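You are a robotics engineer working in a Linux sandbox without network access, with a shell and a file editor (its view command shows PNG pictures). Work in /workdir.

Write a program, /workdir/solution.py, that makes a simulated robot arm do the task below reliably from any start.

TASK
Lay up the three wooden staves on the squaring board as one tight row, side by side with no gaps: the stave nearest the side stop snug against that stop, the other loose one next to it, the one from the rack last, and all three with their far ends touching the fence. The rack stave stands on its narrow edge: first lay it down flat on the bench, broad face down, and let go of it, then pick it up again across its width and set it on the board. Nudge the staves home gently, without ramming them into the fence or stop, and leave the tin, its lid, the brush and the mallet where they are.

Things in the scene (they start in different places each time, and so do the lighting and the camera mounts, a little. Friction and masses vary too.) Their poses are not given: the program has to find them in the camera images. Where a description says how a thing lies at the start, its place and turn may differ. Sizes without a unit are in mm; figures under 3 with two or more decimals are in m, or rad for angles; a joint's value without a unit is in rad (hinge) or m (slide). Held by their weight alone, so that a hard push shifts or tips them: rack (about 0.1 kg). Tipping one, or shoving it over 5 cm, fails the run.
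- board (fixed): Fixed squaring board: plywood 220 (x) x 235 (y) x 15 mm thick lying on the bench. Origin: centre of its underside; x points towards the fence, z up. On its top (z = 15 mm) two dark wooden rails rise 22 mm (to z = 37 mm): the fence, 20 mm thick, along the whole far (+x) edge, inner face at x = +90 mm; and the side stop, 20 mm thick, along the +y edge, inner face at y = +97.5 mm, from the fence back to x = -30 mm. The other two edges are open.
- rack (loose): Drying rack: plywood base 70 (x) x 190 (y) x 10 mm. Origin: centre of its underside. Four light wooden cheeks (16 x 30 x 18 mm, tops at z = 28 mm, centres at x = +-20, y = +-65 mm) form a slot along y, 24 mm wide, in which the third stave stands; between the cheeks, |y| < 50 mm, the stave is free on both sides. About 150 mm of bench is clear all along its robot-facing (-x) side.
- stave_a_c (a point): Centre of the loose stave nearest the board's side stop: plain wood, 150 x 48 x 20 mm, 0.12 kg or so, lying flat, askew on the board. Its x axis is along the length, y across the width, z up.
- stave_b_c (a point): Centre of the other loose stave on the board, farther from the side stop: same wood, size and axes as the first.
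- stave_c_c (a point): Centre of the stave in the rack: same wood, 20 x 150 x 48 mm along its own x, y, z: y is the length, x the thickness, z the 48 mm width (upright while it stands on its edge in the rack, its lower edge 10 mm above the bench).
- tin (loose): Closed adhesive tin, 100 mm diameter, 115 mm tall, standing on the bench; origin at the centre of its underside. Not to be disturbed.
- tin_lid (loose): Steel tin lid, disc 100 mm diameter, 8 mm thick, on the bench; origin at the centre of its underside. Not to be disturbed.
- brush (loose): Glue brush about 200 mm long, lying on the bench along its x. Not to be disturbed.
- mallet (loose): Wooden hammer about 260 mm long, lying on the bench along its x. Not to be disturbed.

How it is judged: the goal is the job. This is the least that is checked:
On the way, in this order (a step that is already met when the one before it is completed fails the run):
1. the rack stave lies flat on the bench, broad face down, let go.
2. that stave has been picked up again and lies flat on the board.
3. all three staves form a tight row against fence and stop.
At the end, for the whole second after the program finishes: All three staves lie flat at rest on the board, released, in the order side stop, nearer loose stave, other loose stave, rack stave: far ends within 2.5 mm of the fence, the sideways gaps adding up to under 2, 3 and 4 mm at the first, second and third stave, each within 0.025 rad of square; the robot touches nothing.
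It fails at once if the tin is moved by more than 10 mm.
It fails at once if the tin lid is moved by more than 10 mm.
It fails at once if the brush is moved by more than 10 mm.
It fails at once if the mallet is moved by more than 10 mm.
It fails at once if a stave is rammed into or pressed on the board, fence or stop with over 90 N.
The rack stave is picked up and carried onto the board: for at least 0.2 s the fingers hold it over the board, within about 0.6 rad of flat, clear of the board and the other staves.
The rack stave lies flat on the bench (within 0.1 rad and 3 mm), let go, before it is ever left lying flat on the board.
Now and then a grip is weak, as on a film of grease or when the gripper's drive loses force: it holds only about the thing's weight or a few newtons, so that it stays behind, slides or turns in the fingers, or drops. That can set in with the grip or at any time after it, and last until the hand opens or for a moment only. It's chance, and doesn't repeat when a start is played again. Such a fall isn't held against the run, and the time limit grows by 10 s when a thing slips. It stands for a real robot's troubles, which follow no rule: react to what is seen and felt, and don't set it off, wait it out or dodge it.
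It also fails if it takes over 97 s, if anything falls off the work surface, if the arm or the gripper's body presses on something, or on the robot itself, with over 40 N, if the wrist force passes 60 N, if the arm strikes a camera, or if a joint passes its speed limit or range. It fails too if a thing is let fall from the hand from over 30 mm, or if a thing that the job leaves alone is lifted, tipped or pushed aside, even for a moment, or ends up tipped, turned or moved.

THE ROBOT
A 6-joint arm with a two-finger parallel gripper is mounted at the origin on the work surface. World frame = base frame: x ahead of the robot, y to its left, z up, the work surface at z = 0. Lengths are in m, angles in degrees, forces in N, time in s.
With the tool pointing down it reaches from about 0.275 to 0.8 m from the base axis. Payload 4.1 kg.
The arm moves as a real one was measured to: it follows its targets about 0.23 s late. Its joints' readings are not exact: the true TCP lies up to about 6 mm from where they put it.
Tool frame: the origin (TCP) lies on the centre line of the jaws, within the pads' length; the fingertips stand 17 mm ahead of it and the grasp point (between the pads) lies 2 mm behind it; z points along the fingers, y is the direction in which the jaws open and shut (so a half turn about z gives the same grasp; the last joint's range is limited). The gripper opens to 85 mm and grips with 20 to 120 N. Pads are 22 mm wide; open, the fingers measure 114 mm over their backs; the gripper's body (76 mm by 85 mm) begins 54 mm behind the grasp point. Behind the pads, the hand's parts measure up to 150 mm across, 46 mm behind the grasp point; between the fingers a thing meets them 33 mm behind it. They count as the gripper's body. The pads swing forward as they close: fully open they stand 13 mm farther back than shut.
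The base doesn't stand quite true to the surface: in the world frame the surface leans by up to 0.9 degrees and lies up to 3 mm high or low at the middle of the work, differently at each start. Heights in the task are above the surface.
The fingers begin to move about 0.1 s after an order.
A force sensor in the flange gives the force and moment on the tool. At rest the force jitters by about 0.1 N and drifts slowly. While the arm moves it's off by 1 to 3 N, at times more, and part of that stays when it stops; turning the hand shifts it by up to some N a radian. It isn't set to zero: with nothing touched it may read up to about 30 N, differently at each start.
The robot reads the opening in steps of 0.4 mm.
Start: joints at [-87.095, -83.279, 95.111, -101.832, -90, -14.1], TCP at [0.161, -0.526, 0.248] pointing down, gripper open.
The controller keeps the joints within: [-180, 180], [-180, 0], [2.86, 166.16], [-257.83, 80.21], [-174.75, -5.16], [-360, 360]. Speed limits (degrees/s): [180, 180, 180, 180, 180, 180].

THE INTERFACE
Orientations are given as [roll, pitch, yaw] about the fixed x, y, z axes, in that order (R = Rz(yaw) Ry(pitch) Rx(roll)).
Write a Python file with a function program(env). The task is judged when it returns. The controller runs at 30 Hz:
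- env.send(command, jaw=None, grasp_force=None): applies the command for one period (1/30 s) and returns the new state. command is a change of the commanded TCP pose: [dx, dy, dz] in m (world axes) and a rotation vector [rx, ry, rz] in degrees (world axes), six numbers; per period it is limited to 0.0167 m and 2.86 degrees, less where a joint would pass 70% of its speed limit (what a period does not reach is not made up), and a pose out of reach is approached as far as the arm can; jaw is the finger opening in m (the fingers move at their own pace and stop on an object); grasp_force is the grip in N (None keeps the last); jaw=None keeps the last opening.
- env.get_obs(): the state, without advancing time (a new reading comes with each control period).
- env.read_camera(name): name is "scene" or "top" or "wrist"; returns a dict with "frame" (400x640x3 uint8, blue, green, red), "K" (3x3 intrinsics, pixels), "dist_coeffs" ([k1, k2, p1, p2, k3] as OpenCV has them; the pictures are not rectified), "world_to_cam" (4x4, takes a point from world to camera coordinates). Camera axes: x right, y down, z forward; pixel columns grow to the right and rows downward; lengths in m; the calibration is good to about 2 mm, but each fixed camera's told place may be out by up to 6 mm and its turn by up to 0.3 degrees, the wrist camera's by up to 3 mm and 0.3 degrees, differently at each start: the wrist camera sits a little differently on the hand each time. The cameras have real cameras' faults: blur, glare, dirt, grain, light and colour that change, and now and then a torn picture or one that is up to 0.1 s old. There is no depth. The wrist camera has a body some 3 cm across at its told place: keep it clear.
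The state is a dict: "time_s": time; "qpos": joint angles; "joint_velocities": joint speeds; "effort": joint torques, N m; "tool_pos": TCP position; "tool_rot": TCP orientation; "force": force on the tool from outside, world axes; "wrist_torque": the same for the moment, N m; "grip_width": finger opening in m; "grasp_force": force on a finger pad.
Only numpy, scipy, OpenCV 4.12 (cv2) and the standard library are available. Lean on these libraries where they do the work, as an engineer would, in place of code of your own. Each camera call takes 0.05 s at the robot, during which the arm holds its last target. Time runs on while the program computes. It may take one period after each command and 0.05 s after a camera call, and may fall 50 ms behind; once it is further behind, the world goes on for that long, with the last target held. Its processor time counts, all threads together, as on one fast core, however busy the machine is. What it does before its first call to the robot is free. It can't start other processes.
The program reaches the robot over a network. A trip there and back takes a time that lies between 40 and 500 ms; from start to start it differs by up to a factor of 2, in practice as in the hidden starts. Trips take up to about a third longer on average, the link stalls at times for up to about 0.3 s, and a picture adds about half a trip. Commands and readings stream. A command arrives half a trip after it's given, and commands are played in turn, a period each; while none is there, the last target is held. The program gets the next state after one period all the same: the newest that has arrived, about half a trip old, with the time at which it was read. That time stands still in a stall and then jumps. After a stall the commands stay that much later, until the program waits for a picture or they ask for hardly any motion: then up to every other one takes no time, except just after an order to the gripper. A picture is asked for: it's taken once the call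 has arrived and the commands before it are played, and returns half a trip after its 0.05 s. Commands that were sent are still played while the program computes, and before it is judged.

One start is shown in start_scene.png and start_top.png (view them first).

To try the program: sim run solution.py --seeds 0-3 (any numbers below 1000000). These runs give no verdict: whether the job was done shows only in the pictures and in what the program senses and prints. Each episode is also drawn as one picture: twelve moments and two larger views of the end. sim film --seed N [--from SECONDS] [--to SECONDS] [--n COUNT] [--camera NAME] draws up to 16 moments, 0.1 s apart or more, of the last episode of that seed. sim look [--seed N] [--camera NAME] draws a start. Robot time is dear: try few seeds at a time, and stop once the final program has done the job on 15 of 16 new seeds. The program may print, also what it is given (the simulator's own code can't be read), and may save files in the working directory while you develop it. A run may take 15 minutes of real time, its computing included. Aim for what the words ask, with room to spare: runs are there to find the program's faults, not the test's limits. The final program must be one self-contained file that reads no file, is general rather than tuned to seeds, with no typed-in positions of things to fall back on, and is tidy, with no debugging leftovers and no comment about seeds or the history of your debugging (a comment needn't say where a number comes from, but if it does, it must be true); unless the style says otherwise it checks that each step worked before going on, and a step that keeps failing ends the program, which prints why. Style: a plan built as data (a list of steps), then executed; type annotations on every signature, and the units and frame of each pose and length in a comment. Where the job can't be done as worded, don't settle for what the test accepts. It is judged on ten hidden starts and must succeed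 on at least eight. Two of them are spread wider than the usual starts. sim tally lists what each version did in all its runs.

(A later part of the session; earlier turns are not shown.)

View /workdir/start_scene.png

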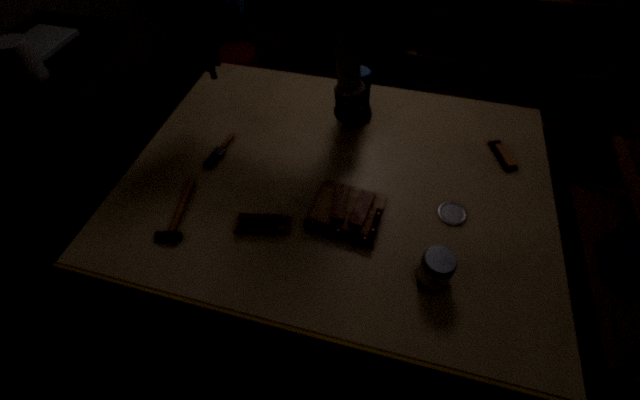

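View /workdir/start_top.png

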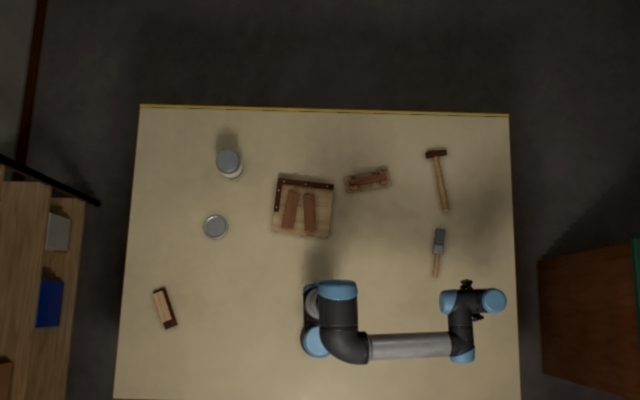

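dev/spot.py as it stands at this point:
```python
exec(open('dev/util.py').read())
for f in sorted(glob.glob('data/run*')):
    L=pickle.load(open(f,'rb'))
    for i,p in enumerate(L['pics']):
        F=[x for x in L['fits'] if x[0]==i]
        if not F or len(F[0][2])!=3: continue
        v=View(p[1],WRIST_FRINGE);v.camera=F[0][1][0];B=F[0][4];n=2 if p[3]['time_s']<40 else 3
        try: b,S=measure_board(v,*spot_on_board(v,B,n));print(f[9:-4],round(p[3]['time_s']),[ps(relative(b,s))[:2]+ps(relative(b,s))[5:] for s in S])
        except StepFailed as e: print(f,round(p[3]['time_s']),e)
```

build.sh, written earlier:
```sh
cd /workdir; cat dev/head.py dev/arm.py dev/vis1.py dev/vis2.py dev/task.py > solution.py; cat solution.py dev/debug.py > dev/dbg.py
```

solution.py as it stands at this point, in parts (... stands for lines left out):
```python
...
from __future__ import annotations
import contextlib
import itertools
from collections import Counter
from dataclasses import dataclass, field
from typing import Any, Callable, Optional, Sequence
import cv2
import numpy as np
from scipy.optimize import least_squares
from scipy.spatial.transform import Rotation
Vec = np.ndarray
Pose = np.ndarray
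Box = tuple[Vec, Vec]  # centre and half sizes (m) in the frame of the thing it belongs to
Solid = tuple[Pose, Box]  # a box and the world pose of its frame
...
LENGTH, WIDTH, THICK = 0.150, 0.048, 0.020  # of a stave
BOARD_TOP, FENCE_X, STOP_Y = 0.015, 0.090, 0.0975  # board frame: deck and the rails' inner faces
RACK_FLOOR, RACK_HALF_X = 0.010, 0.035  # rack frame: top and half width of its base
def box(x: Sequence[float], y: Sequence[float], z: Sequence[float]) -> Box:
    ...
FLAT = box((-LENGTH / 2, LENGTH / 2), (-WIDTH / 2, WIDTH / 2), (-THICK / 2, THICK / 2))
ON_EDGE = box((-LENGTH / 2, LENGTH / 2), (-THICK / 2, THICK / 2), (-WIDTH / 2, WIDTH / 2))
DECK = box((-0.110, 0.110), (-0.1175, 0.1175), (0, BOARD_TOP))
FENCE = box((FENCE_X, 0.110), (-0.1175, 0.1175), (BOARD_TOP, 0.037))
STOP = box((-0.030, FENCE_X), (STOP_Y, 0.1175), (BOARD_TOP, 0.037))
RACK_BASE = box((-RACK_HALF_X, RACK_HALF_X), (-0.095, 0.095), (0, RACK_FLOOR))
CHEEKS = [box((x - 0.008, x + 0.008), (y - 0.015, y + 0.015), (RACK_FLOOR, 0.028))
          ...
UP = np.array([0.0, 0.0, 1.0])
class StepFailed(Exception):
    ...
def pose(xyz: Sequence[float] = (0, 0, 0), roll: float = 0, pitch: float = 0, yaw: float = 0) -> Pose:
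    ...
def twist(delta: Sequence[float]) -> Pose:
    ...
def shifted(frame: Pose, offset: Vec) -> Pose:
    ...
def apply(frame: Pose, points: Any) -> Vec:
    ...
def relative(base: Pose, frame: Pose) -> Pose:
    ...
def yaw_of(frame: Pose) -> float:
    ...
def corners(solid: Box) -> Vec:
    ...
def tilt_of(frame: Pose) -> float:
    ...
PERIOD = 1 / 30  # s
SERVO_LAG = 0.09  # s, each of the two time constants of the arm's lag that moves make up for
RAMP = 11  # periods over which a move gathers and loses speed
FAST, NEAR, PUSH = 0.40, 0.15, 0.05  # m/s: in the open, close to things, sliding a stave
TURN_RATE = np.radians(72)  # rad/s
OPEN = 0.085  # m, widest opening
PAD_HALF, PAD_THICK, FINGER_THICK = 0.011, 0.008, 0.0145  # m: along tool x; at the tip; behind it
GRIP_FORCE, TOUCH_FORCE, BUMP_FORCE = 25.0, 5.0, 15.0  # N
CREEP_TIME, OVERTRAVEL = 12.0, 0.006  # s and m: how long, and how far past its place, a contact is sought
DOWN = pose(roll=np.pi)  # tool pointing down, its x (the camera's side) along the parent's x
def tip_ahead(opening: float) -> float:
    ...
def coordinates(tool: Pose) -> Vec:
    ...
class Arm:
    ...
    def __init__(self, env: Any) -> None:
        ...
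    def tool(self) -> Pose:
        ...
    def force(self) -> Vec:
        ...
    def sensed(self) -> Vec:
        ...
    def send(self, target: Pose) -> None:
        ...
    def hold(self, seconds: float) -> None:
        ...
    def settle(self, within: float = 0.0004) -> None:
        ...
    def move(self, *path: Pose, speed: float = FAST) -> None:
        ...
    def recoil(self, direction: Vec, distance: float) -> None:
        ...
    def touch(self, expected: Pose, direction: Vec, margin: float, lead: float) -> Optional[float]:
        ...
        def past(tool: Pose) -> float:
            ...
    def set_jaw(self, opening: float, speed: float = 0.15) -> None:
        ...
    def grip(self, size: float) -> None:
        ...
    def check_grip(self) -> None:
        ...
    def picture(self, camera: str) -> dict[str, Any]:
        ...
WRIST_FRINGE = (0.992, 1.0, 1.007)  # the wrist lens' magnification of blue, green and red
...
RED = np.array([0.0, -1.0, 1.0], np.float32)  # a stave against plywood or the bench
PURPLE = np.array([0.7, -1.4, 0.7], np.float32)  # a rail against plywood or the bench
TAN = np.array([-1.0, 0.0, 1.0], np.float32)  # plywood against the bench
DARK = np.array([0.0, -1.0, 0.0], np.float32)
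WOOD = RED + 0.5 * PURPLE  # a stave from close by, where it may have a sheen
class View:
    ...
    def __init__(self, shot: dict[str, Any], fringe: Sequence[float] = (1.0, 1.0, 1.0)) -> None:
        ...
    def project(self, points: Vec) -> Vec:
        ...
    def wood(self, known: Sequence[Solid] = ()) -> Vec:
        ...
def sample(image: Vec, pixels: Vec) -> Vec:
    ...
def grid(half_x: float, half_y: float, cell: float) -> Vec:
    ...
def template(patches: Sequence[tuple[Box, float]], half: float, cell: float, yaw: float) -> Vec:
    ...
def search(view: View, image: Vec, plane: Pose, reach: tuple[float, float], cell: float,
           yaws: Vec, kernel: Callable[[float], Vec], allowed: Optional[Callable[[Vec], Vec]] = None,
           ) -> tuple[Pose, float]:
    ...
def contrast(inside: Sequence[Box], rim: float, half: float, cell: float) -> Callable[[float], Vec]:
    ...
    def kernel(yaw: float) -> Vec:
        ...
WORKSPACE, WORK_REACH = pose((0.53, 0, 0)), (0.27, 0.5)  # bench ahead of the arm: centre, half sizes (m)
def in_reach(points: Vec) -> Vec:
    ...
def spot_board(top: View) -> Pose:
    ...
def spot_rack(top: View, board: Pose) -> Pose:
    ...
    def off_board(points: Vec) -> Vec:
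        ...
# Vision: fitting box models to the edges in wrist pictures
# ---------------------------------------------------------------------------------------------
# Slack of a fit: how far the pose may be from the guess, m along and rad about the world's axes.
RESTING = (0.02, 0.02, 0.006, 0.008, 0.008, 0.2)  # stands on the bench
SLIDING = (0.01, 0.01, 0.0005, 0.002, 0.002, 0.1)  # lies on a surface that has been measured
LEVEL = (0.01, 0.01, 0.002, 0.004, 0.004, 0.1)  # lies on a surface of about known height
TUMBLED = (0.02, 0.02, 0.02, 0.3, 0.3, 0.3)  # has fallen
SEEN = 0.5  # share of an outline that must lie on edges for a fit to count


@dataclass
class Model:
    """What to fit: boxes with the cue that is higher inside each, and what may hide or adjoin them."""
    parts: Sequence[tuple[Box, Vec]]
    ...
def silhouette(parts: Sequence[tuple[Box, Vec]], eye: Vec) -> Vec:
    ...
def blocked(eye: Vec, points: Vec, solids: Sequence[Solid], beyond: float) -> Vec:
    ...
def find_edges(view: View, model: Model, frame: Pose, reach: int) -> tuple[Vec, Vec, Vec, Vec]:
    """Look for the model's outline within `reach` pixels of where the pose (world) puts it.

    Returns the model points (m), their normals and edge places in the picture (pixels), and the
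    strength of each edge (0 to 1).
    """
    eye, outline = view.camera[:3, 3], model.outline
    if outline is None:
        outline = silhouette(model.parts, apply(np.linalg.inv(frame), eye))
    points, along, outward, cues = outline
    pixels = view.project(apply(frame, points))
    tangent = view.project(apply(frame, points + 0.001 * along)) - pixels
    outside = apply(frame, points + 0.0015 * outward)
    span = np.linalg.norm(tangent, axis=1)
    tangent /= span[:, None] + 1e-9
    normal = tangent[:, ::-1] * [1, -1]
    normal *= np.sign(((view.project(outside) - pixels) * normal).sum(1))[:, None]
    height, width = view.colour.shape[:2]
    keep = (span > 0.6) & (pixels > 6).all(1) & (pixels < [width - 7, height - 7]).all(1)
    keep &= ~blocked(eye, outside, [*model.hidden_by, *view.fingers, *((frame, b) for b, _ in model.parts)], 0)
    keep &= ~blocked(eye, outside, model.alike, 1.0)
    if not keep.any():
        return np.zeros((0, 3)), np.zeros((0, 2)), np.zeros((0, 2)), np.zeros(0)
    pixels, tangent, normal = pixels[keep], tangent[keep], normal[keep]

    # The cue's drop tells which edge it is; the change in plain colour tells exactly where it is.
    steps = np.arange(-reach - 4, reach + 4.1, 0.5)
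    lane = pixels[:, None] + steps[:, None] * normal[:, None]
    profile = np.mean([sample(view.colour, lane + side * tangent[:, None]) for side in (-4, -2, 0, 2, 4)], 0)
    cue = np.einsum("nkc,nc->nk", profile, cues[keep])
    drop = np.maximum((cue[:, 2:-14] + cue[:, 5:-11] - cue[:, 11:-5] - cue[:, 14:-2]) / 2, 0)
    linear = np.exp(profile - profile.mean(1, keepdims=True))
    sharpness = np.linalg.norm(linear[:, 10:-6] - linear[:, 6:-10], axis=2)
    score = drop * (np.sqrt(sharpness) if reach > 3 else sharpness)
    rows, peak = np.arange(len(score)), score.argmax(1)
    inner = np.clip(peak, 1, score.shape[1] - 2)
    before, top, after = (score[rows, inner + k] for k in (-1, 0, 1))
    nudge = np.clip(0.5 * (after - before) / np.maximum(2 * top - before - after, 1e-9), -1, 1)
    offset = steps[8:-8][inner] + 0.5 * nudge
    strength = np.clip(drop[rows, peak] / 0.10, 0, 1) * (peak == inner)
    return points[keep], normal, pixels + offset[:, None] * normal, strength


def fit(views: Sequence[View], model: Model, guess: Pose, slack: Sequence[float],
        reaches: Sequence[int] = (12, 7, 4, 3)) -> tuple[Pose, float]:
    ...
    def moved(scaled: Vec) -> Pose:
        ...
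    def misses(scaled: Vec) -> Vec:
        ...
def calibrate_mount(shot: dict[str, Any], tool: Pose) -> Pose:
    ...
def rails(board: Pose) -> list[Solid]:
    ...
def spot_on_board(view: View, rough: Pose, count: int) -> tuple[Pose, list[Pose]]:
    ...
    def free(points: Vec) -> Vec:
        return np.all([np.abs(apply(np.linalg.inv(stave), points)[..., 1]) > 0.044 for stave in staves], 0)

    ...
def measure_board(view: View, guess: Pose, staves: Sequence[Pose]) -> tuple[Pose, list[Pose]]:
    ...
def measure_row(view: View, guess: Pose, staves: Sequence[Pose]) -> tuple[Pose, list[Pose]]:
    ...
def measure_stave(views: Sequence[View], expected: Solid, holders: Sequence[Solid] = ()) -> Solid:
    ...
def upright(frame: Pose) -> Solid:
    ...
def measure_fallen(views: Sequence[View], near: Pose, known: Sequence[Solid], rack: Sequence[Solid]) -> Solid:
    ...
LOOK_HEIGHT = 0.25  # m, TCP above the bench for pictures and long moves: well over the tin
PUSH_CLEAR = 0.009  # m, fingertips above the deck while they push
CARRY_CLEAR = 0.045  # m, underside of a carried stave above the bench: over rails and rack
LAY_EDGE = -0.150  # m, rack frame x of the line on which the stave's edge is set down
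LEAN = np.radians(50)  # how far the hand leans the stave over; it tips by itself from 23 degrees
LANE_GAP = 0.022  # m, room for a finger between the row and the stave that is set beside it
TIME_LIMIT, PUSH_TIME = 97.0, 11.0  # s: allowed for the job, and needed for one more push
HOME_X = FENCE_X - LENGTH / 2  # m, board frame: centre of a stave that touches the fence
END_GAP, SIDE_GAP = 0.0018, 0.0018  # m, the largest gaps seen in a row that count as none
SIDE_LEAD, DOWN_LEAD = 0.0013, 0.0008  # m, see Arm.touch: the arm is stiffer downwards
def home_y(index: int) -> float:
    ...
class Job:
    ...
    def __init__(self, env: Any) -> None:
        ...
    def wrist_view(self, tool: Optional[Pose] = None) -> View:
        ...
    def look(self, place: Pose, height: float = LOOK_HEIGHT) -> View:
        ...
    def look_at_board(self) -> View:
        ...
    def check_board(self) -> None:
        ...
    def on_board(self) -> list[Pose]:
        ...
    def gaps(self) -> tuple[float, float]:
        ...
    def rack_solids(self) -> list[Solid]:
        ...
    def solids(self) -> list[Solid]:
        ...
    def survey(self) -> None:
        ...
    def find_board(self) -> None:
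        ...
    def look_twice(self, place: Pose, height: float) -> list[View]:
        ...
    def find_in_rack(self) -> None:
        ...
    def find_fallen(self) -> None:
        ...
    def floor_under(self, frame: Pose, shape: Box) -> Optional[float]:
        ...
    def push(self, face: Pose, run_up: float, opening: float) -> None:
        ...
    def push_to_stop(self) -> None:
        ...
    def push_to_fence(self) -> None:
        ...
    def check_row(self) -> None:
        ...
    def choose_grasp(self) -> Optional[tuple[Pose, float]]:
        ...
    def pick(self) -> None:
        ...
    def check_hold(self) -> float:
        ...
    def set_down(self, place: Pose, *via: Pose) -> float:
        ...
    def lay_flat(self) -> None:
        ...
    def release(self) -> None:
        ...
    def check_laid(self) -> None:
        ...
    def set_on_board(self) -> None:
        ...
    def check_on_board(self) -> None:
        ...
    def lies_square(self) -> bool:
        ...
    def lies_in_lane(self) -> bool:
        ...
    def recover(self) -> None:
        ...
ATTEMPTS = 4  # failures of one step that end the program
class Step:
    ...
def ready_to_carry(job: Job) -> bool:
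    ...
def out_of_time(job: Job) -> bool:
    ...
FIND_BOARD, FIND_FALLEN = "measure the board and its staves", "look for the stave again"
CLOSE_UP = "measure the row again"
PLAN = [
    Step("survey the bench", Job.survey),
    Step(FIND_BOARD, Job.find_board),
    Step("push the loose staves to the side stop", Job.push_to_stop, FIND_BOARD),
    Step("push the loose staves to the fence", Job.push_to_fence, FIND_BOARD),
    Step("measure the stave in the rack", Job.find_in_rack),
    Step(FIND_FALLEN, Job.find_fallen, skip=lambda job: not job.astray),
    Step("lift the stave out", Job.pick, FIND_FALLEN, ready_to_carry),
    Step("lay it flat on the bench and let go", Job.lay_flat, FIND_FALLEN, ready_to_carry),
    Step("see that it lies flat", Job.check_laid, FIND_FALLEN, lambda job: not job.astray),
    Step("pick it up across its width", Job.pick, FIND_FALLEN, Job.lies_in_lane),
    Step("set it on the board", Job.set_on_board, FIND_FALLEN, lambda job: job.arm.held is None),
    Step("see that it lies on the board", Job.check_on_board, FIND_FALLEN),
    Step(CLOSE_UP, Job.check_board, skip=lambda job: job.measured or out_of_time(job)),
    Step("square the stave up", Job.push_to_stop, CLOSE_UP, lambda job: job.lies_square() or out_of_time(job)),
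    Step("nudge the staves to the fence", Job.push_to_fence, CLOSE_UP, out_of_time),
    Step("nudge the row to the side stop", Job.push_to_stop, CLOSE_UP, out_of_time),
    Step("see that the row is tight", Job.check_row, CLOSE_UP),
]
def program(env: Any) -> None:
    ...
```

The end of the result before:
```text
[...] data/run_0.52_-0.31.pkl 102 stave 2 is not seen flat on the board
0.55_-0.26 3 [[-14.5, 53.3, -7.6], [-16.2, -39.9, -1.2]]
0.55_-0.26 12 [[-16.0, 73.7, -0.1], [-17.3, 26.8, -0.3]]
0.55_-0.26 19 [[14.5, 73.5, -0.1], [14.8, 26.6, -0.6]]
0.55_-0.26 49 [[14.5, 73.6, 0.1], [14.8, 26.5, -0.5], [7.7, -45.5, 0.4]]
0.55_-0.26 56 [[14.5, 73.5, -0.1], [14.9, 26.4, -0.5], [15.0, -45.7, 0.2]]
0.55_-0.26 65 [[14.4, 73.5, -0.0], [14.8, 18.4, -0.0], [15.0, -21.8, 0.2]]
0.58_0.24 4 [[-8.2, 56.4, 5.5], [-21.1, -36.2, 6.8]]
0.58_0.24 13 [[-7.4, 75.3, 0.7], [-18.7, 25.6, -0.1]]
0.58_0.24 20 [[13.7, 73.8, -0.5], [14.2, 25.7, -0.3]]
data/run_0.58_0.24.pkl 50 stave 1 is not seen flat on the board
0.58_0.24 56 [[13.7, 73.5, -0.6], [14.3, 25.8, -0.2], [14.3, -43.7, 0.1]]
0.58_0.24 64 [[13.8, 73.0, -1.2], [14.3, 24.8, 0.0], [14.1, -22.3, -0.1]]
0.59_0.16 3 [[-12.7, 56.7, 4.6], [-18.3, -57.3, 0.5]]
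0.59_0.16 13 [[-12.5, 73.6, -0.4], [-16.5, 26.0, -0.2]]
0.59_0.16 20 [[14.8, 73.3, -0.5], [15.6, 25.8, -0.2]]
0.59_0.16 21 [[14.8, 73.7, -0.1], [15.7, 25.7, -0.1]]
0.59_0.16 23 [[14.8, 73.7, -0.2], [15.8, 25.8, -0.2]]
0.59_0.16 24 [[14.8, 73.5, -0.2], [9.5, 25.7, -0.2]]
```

```bash
cd /workdir; python3 - <<'E'
exec(open('dev/ed.py').read())
rep(V,("blocked(eye, outside, model.alike, 1.0)","blocked(eye, outside, [(at, (centre, half + ADJOINING)) for at, (centre, half) in model.alike], 1.0)"),
("SEEN = 0.5","ADJOINING = np.array([0.003, 0.004, 0.0])  # m along a box's axes: a narrower gap beside it shows no edge\nSEEN = 0.5"),
("> 0.044 for stave","> 0.046 for stave"))
E
sh dev/build.sh; python3 dev/spot.py | grep -v "\[\[.*\]\]" ; python3 dev/spot.py | grep -E " (65|75|97|24) "; cat > dev/inject.py <<'E'

# dev only: leave the stave in awkward places (set down gently), then report a failure, to exercise the recovery
_once=[]
_lay,_set=Job.lay_flat,Job.set_on_board
def _leave(job,place,up=0.0):
    hi=pose((*place[:2,3],job.bench_z+.075),yaw=yaw_of(place))
    job.arm.move(hi@job.grasp,speed=.25);job.arm.move(place@job.grasp,speed=.05);job.arm.settle()
    job.arm.jaw=0.08;job.arm.hold(.5);job.arm.held=None;job.stave=(shifted(place,np.array([.03,-.04,0])),job.stave[1]);_once.append(1)
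    raise StepFailed('INJECTED')
def lay(job):
    k=int(round(job.board[0,3]*100))
    s=np.copysign(1,relative(job.rack,job.stave[0])[1,0])
    if not _once and k==58: _leave(job,job.rack@pose((-.062,0,.024+.004),yaw=s*np.pi/2+.15))
    if not _once and k==55: _leave(job,job.rack@pose((-.01,0,.028+.024+.012),roll=-s*.6,yaw=s*np.pi/2+.1))
    _lay(job)
def setb(job):
    k=int(round(job.board[0,3]*100))
    if not _once and k==45: _leave(job,job.board@pose((-.135,-.05,.031),yaw=.3))
    if not _once and k==59: _leave(job,job.board@pose((-.015,-.07,.031),yaw=-.25))
    if not _once and k==52: _leave(job,job.board@pose((-.02,-.125,.031),yaw=.1))
    _set(job)
PLAN=[Step(s.name,{_lay:lay,_set:setb}.get(s.action,s.action),s.resume_at,s.skip) for s in PLAN]
E
cat solution.py dev/inject.py dev/debug.py > dev/inj.py; rm data/run*; sim run dev/inj.py --seeds 0,9,11,35,46 | grep -v drawn | cut -c1-150
```

```text
data/run_0.52_-0.31.pkl 13 stave 1 is not seen flat on the board
data/run_0.52_-0.31.pkl 97 stave 2 is not seen flat on the board
data/run_0.52_-0.31.pkl 98 stave 3 is not seen flat on the board
data/run_0.52_-0.31.pkl 100 stave 2 is not seen flat on the board
data/run_0.52_-0.31.pkl 101 stave 2 is not seen flat on the board
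data/run_0.52_-0.31.pkl 102 stave 2 is not seen flat on the board
0.45_0.10 75 [[15.4, 73.3, -0.4], [15.5, 22.1, -0.2], [15.3, -22.7, -0.0]]
data/run_0.52_-0.31.pkl 97 stave 2 is not seen flat on the board
0.55_-0.26 65 [[14.4, 73.6, -0.0], [14.8, 22.1, 0.3], [15.0, -21.8, 0.2]]
0.59_0.16 24 [[14.8, 73.7, -0.1], [9.3, 25.7, -0.2]]
seed 0: ran (76.63 s, 1.9 s of it while the program computed)
  peaks (forces smoothed over 0.04 s; joint_speed as a share of its limit): {'wrist_N': 11.87, 'joint_speed': 0.56}
  printed:
    0.4 survey the bench [1.0] 
    3.6 measure the board and its  [0.82, 0.77, 1.0] [578.0, 240.4, 7.6, 0.1, -0.4, -11.7] [[-8.1, 56.5, 5.8], [-21.1, -36.4, 6.8]]
        touch -0.9 (margin 4) 3.7s
    13.4 push the loose staves to t [0.86, 0.91, 1.0] [33.4  0.1] z7.7 [[-7.3, 75.2, 0.8], [-18.4, 25.4, -0.1]]
        touch -0.1 (margin 4) 3.2s
    21.0 push the loose staves to t [0.86, 1.0, 1.0] [1.4 0.1] z7.5 [[13.6, 74.7, 0.2], [14.2, 25.7, -0.2]]
    24.9 measure the stave in the r [0.88] [571.1, -91.7, 38.5, -0.1, 0.1, 91.8] edge bench 4.5
    28.7 lift the stave out [] 
    31.4 lay it flat on the bench a [] 
    31.4 s: could not lay it flat on the bench and let go: INJECTED.
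    34.8 look for the stave again [0.31, 0.34, 1.0, 0.7, 1.0, 1.0] [508.0, -94.1, 27.4, -0.0, 0.0, 100.4] edge bench 4.5
    38.7 lift the stave out [] 
        inhand [-0.7, -0.0, -1.3, 0.0, 0.8, 0.0]
        touch -3.1 (margin 5) 2.4s
    44.8 lay it flat on the bench a [1.0] 
    48.1 see that it lies flat [0.9] [439.3, -96.7, 14.0, 0.0, -0.2, 92.9] flat bench 4.0
    51.4 pick it up across its widt [] 
        inhand [1.4, 0.1, -0.8, 0.0, 0.1, -0.2]
        touch -0.8 (margin 5) 3.3s
    57.2 set it on the board [0.94] 
    59.2 see that it lies on the bo [0.86, 1.0, 1.0, 0.96] [10.1 21.9] z7.4 [[13.7, 75.0, 0.3], [14.3, 25.6, -0.2], [4.9, -44.1, 0.2]]
        touch -0.2 (margin 4) 2.6s
    66.5 nudge the staves to the fe [0.85, 1.0, 1.0, 0.96] [ 1.4 21.7] z7.4 [[13.6, 74.4, -0.1], [14.3, 25.7, -0.2], [14.2, -44.1, 0.1]]
        touch -0.6 (margin 4) 2.8s
    75.1 nudge the row to the side  [0.86, 1.0, 1.0, 1.0] [1.1 0.1] z7.0 [[13.9, 74.3, -0.2], [14.3, 25.5, 0.2], [14.0, -22.3, -0.2]]
    The row is tight: gaps seen 1.1 mm at the fence, 0.1 mm sideways.
    75.1 see that the row is tight [] 
    /workdir/data/run_0.58_0.24.pkl
seed 9: ran (80.59 s, 1.82 s of it while the program computed)
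  peaks (forces smoothed over 0.04 s; joint_speed as a share of its limit): {'wrist_N': 13.8, 'joint_speed': 0.65}
  printed:
    0.3 survey the bench [1.0] 
    2.6 measure the board and its  [0.96, 0.88, 0.76] [550.9, -256.5, 4.2, -0.3, 0.2, 7.2] [[-14.5, 53.3, -7.6], [-16.4, -39.8, -1.2]]
        touch 1.5 (margin 4) 4.4s
    12.9 push the loose staves to t [0.98, 0.74, 0.75] [32.2 -1. ] z4.3 [[-15.7, 73.9, 0.1], [-17.2, 27.0, -0.3]]
        touch -0.7 (margin 4) 2.9s
    20.3 push the loose staves to t [0.98, 1.0, 1.0] [ 0.6 -0.4] z4.4 [[14.4, 74.1, 0.3], [14.8, 26.8, -0.6]]
    23.6 measure the stave in the r [0.98] [502.8, 270.0, 35.3, -0.2, -0.0, -54.3] edge bench 1.3
    26.9 lift the stave out [] 
    30.5 lay it flat on the bench a [] 
    30.5 s: could not lay it flat on the bench and let go: INJECTED.
    35.8 look for the stave again [0.36, 0.35, 0.39, 0.62, 0.9, 0.91] [503.8, 268.3, 34.8, -0.0, -0.0, -54.3] edge bench 1.3
    39.7 lift the stave out [] 
        inhand [-1.5, 0.1, -0.3, -0.0, 0.6, -0.0]
        touch -0.1 (margin 5) 3.6s
    46.9 lay it flat on the bench a [0.97] 
    50.2 see that it lies flat [0.81] [398.0, 196.8, 11.0, -0.1, -0.3, -54.2] flat bench 1.0
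    53.5 pick it up across its widt [] 
        inhand [-0.1, 0.1, 0.6, -0.0, -0.8, 0.0]
        touch 1.0 (margin 5) 4.0s
    61.2 set it on the board [0.94] 
    63.2 see that it lies on the bo [0.99, 1.0, 1.0, 0.56] [10.9 23.1] z4.2 [[14.4, 74.3, 0.5], [14.8, 26.7, -0.5], [4.1, -45.4, 0.2]]
        touch -1.0 (margin 4) 2.3s
    69.9 nudge the staves to the fe [0.99, 1.0, 1.0, 0.58] [ 0.5 23.3] z4.3 [[14.5, 74.2, 0.4], [14.8, 26.7, -0.6], [14.9, -45.3, 0.4]]
        touch 1.1 (margin 4) 3.3s
    79.1 nudge the row to the side  [0.98, 1.0, 1.0, 1.0] [ 0.7 -0.5] z4.2 [[14.3, 74.3, 0.6], [14.8, 25.5, 0.2], [14.9, -21.8, 0.2]]
    The row is tight: gaps seen 0.7 mm at the fence, -0.5 mm sideways.
    79.1 see that the row is tight [] 
    /workdir/data/run_0.55_-0.26.pkl
seed 11: ran (78.09 s, 1.81 s of it while the program computed)
  peaks (forces smoothed over 0.04 s; joint_speed as a share of its limit): {'wrist_N': 17.23, 'joint_speed': 0.5}
  printed:
    0.3 survey the bench [1.0] 
    3.0 measure the board and its  [0.98, 0.99, 0.61] [448.0, 96.2, -1.2, -0.2, -0.5, -11.7] [[-11.9, 51.4, 2.7], [-11.1, -47.8, -13.8]]
        touch 1.7 (margin 4) 4.7s
    13.9 push the loose staves to t [0.86, 1.0, 1.0] [32.6 -0.3] z-1.7 [[-11.4, 73.4, -0.4], [-17.6, 25.8, -0.0]]
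        touch 0.2 (margin 4) 3.1s
    21.6 push the loose staves to t [0.88, 1.0, 1.0] [-0.1  0.1] z-1.5 [[15.1, 73.4, -0.4], [15.2, 25.5, -0.1]]
    24.6 measure the stave in the r [0.82] [663.3, -128.7, 35.5, -0.4, 0.1, 79.9] edge bench 1.5
    27.6 lift the stave out [] 
        inhand [2.8, -0.1, -3.0, -0.0, -6.4, -0.1]
        touch -3.3 (margin 8) 4.2s
    35.5 lay it flat on the bench a [0.98] 
    38.8 see that it lies flat [0.99] [547.0, -105.4, 10.9, 0.0, -0.1, 72.1] flat bench 0.9
    42.1 pick it up across its widt [] 
    45.8 set it on the board [] 
    45.8 s: could not set it on the board: INJECTED.
    48.9 look for the stave again [0.99, 0.99, 0.77, 0.99, 0.36] [302.6, 73.6, 16.4, -4.6, -8.9, 5.9] flat bench 0.9
    52.8 pick it up across its widt [] 
        inhand [1.1, 0.2, 0.5, -0.0, -0.1, -0.1]
        touch 1.3 (margin 5) 4.1s
    58.6 set it on the board [0.94] 
    60.6 see that it lies on the bo [0.86, 1.0, 1.0, 1.0] [ 9.3 23.9] z-1.8 [[15.6, 73.6, -0.4], [15.7, 25.5, -0.4], [5.7, -46.3, -0.0]]
        touch 0.7 (margin 4) 2.8s
    67.8 nudge the staves to the fe [0.9, 1.0, 1.0, 1.0] [-0.1 23.7] z-1.6 [[15.7, 73.6, -0.3], [15.7, 25.5, -0.1], [15.1, -46.0, 0.2]]
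        touch 1.3 (margin 4) 3.2s
    76.6 nudge the row to the side  [0.9, 1.0, 1.0, 1.0] [-0.5  0.3] z-1.8 [[15.9, 73.8, -0.2], [15.8, 25.5, -0.4], [15.5, -22.6, -0.1]]
    The row is tight: gaps seen -0.5 mm at the fence, 0.3 mm sideways.
    76.6 see that the row is tight [] 
    /workdir/data/run_0.45_0.10.pkl
seed 35: ran (50.96 s, 1.38 s of it while the program computed)
  peaks (forces smoothed over 0.04 s; joint_speed as a share of its limit): {'wrist_N': 11.62, 'joint_speed': 0.56}
  printed:
    0.2 survey the bench [1.0] 
    2.3 measure the board and its  [0.98, 0.69, 0.89] [524.7, -310.0, 2.4, -0.1, -0.0, 11.6] [[-9.5, 56.1, 7.8], [-13.1, -78.1, -2.4]]
        touch 0.5 (margin 4) 4.8s
    13.1 push the loose staves to t [0.98, 0.66, 0.79] [37.3  0.3] z1.7 [[-9.4, 73.5, -1.1], [-22.3, 25.5, 0.3]]
        touch 0.4 (margin 4) 3.2s
    20.7 push the loose staves to t [0.98, 0.94, 0.98] [0.3 0.1] z1.8 [[14.7, 73.6, -0.8], [15.1, 25.5, -0.1]]
    23.9 measure the stave in the r [0.59] [589.7, 88.0, 37.0, 0.2, 0.0, -82.2] edge bench 3.0
    26.9 lift the stave out [] 
        inhand [-0.2, 0.3, -2.9, -0.0, -0.3, 0.0]
        touch 0.9 (margin 5) 3.9s
    34.4 lay it flat on the bench a [1.0] 
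    37.4 see that it lies flat [0.66] [464.8, 70.1, 13.3, -0.0, -0.0, -82.5] flat bench 3.3
    40.6 pick it up across its widt [] 
    44.9 set it on the board [] 
    44.9 s: could not set it on the board: INJECTED.
    47.9 look for the stave again [0.86, 0.86, 0.88, 0.75, 0.28, 0.59] [531.6, -451.4, 13.7, 0.1, 0.0, 8.9] flat bench 3.3
    47.9 pick it up across its widt [] 
    47.9 s: could not pick it up across its width: there is no room for the fingers beside the stave.
    48.7 pick it up across its widt [] 
    48.7 s: could not pick it up across its width: there is no room for the fingers beside the stave.
    49.0 pick it up across its widt [] 
    49.0 s: could not pick it up across its width: there is no room for the fingers beside the stave.
    49.3 pick it up across its widt [] 
    49.3 s: could not pick it up across its width: there is no room for the fingers beside the stave.
    Giving up after 4 attempts.
    /workdir/data/run_0.52_-0.31.pkl
seed 46: ran (75.6 s, 1.72 s of it while the program computed)
  peaks (forces smoothed over 0.04 s; joint_speed as a share of its limit): {'wrist_N': 16.42, 'joint_speed': 0.5}
  printed:
    0.3 survey the bench [1.0] 
    3.3 measure the board and its  [0.94, 0.69, 1.0] [592.3, 155.1, 1.1, -0.2, -0.6, 3.3] [[-12.7, 57.8, 5.8], [-18.4, -57.3, 0.5]]
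        touch 0.3 (margin 4) 4.2s
    13.4 push the loose staves to t [0.97, 1.0, 0.88] [31.7 -0.3] z0.7 [[-12.6, 74.2, 0.1], [-16.7, 26.1, -0.2]]
        touch -0.7 (margin 4) 2.8s
    20.7 push the loose staves to t [0.99, 1.0, 1.0] [ 0.1 -0.1] z0.9 [[14.9, 74.3, 0.3], [15.6, 25.9, -0.2]]
    24.0 measure the stave in the r [0.74] [591.8, -114.3, 37.7, 0.1, 0.0, 107.2] edge bench 3.7
    27.1 lift the stave out [] 
        inhand [0.2, -0.0, -3.1, 0.0, 1.3, 0.1]
        touch 0.5 (margin 5) 3.7s
    34.4 lay it flat on the bench a [0.97] 
    37.7 see that it lies flat [0.8] [469.3, -153.3, 12.3, -0.2, 0.2, 108.0] flat bench 2.3
    40.9 pick it up across its widt [] 
    44.8 set it on the board [] 
    44.8 s: could not set it on the board: INJECTED.
    48.1 look for the stave again [0.92, 0.92, 0.92, 0.92, 0.31, 0.81] [578.6, 85.1, 24.8, -0.0, -0.0, -10.8] flat bench 2.3
    51.7 pick it up across its widt [] 
        inhand [3.0, -0.0, 0.7, 0.0, -2.2, -0.0]
        touch 1.2 (margin 5) 4.0s
    56.9 set it on the board [0.88] 
    58.9 see that it lies on the bo [0.97, 1.0, 1.0, 0.77] [ 8.8 22.1] z0.7 [[14.8, 74.4, 0.3], [15.8, 25.8, -0.3], [6.2, -44.5, -0.0]]
        touch -0.7 (margin 4) 2.4s
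    65.5 nudge the staves to the fe [0.96, 1.0, 1.0, 0.9] [ 0.2 22.1] z0.7 [[14.8, 74.5, 0.5], [15.9, 25.8, -0.3], [16.0, -44.6, 0.0]]
        touch -0.3 (margin 4) 2.9s
    74.1 nudge the row to the side  [0.97, 0.94, 1.0, 0.82] [0.4 0.3] z0.7 [[14.6, 74.4, 0.4], [16.0, 25.5, -0.0], [15.8, -22.6, 0.1]]
    The row is tight: gaps seen 0.4 mm at the fence, 0.3 mm sideways.
    74.1 see that the row is tight [] 
    /workdir/data/run_0.59_0.16.pkl
5 run
```

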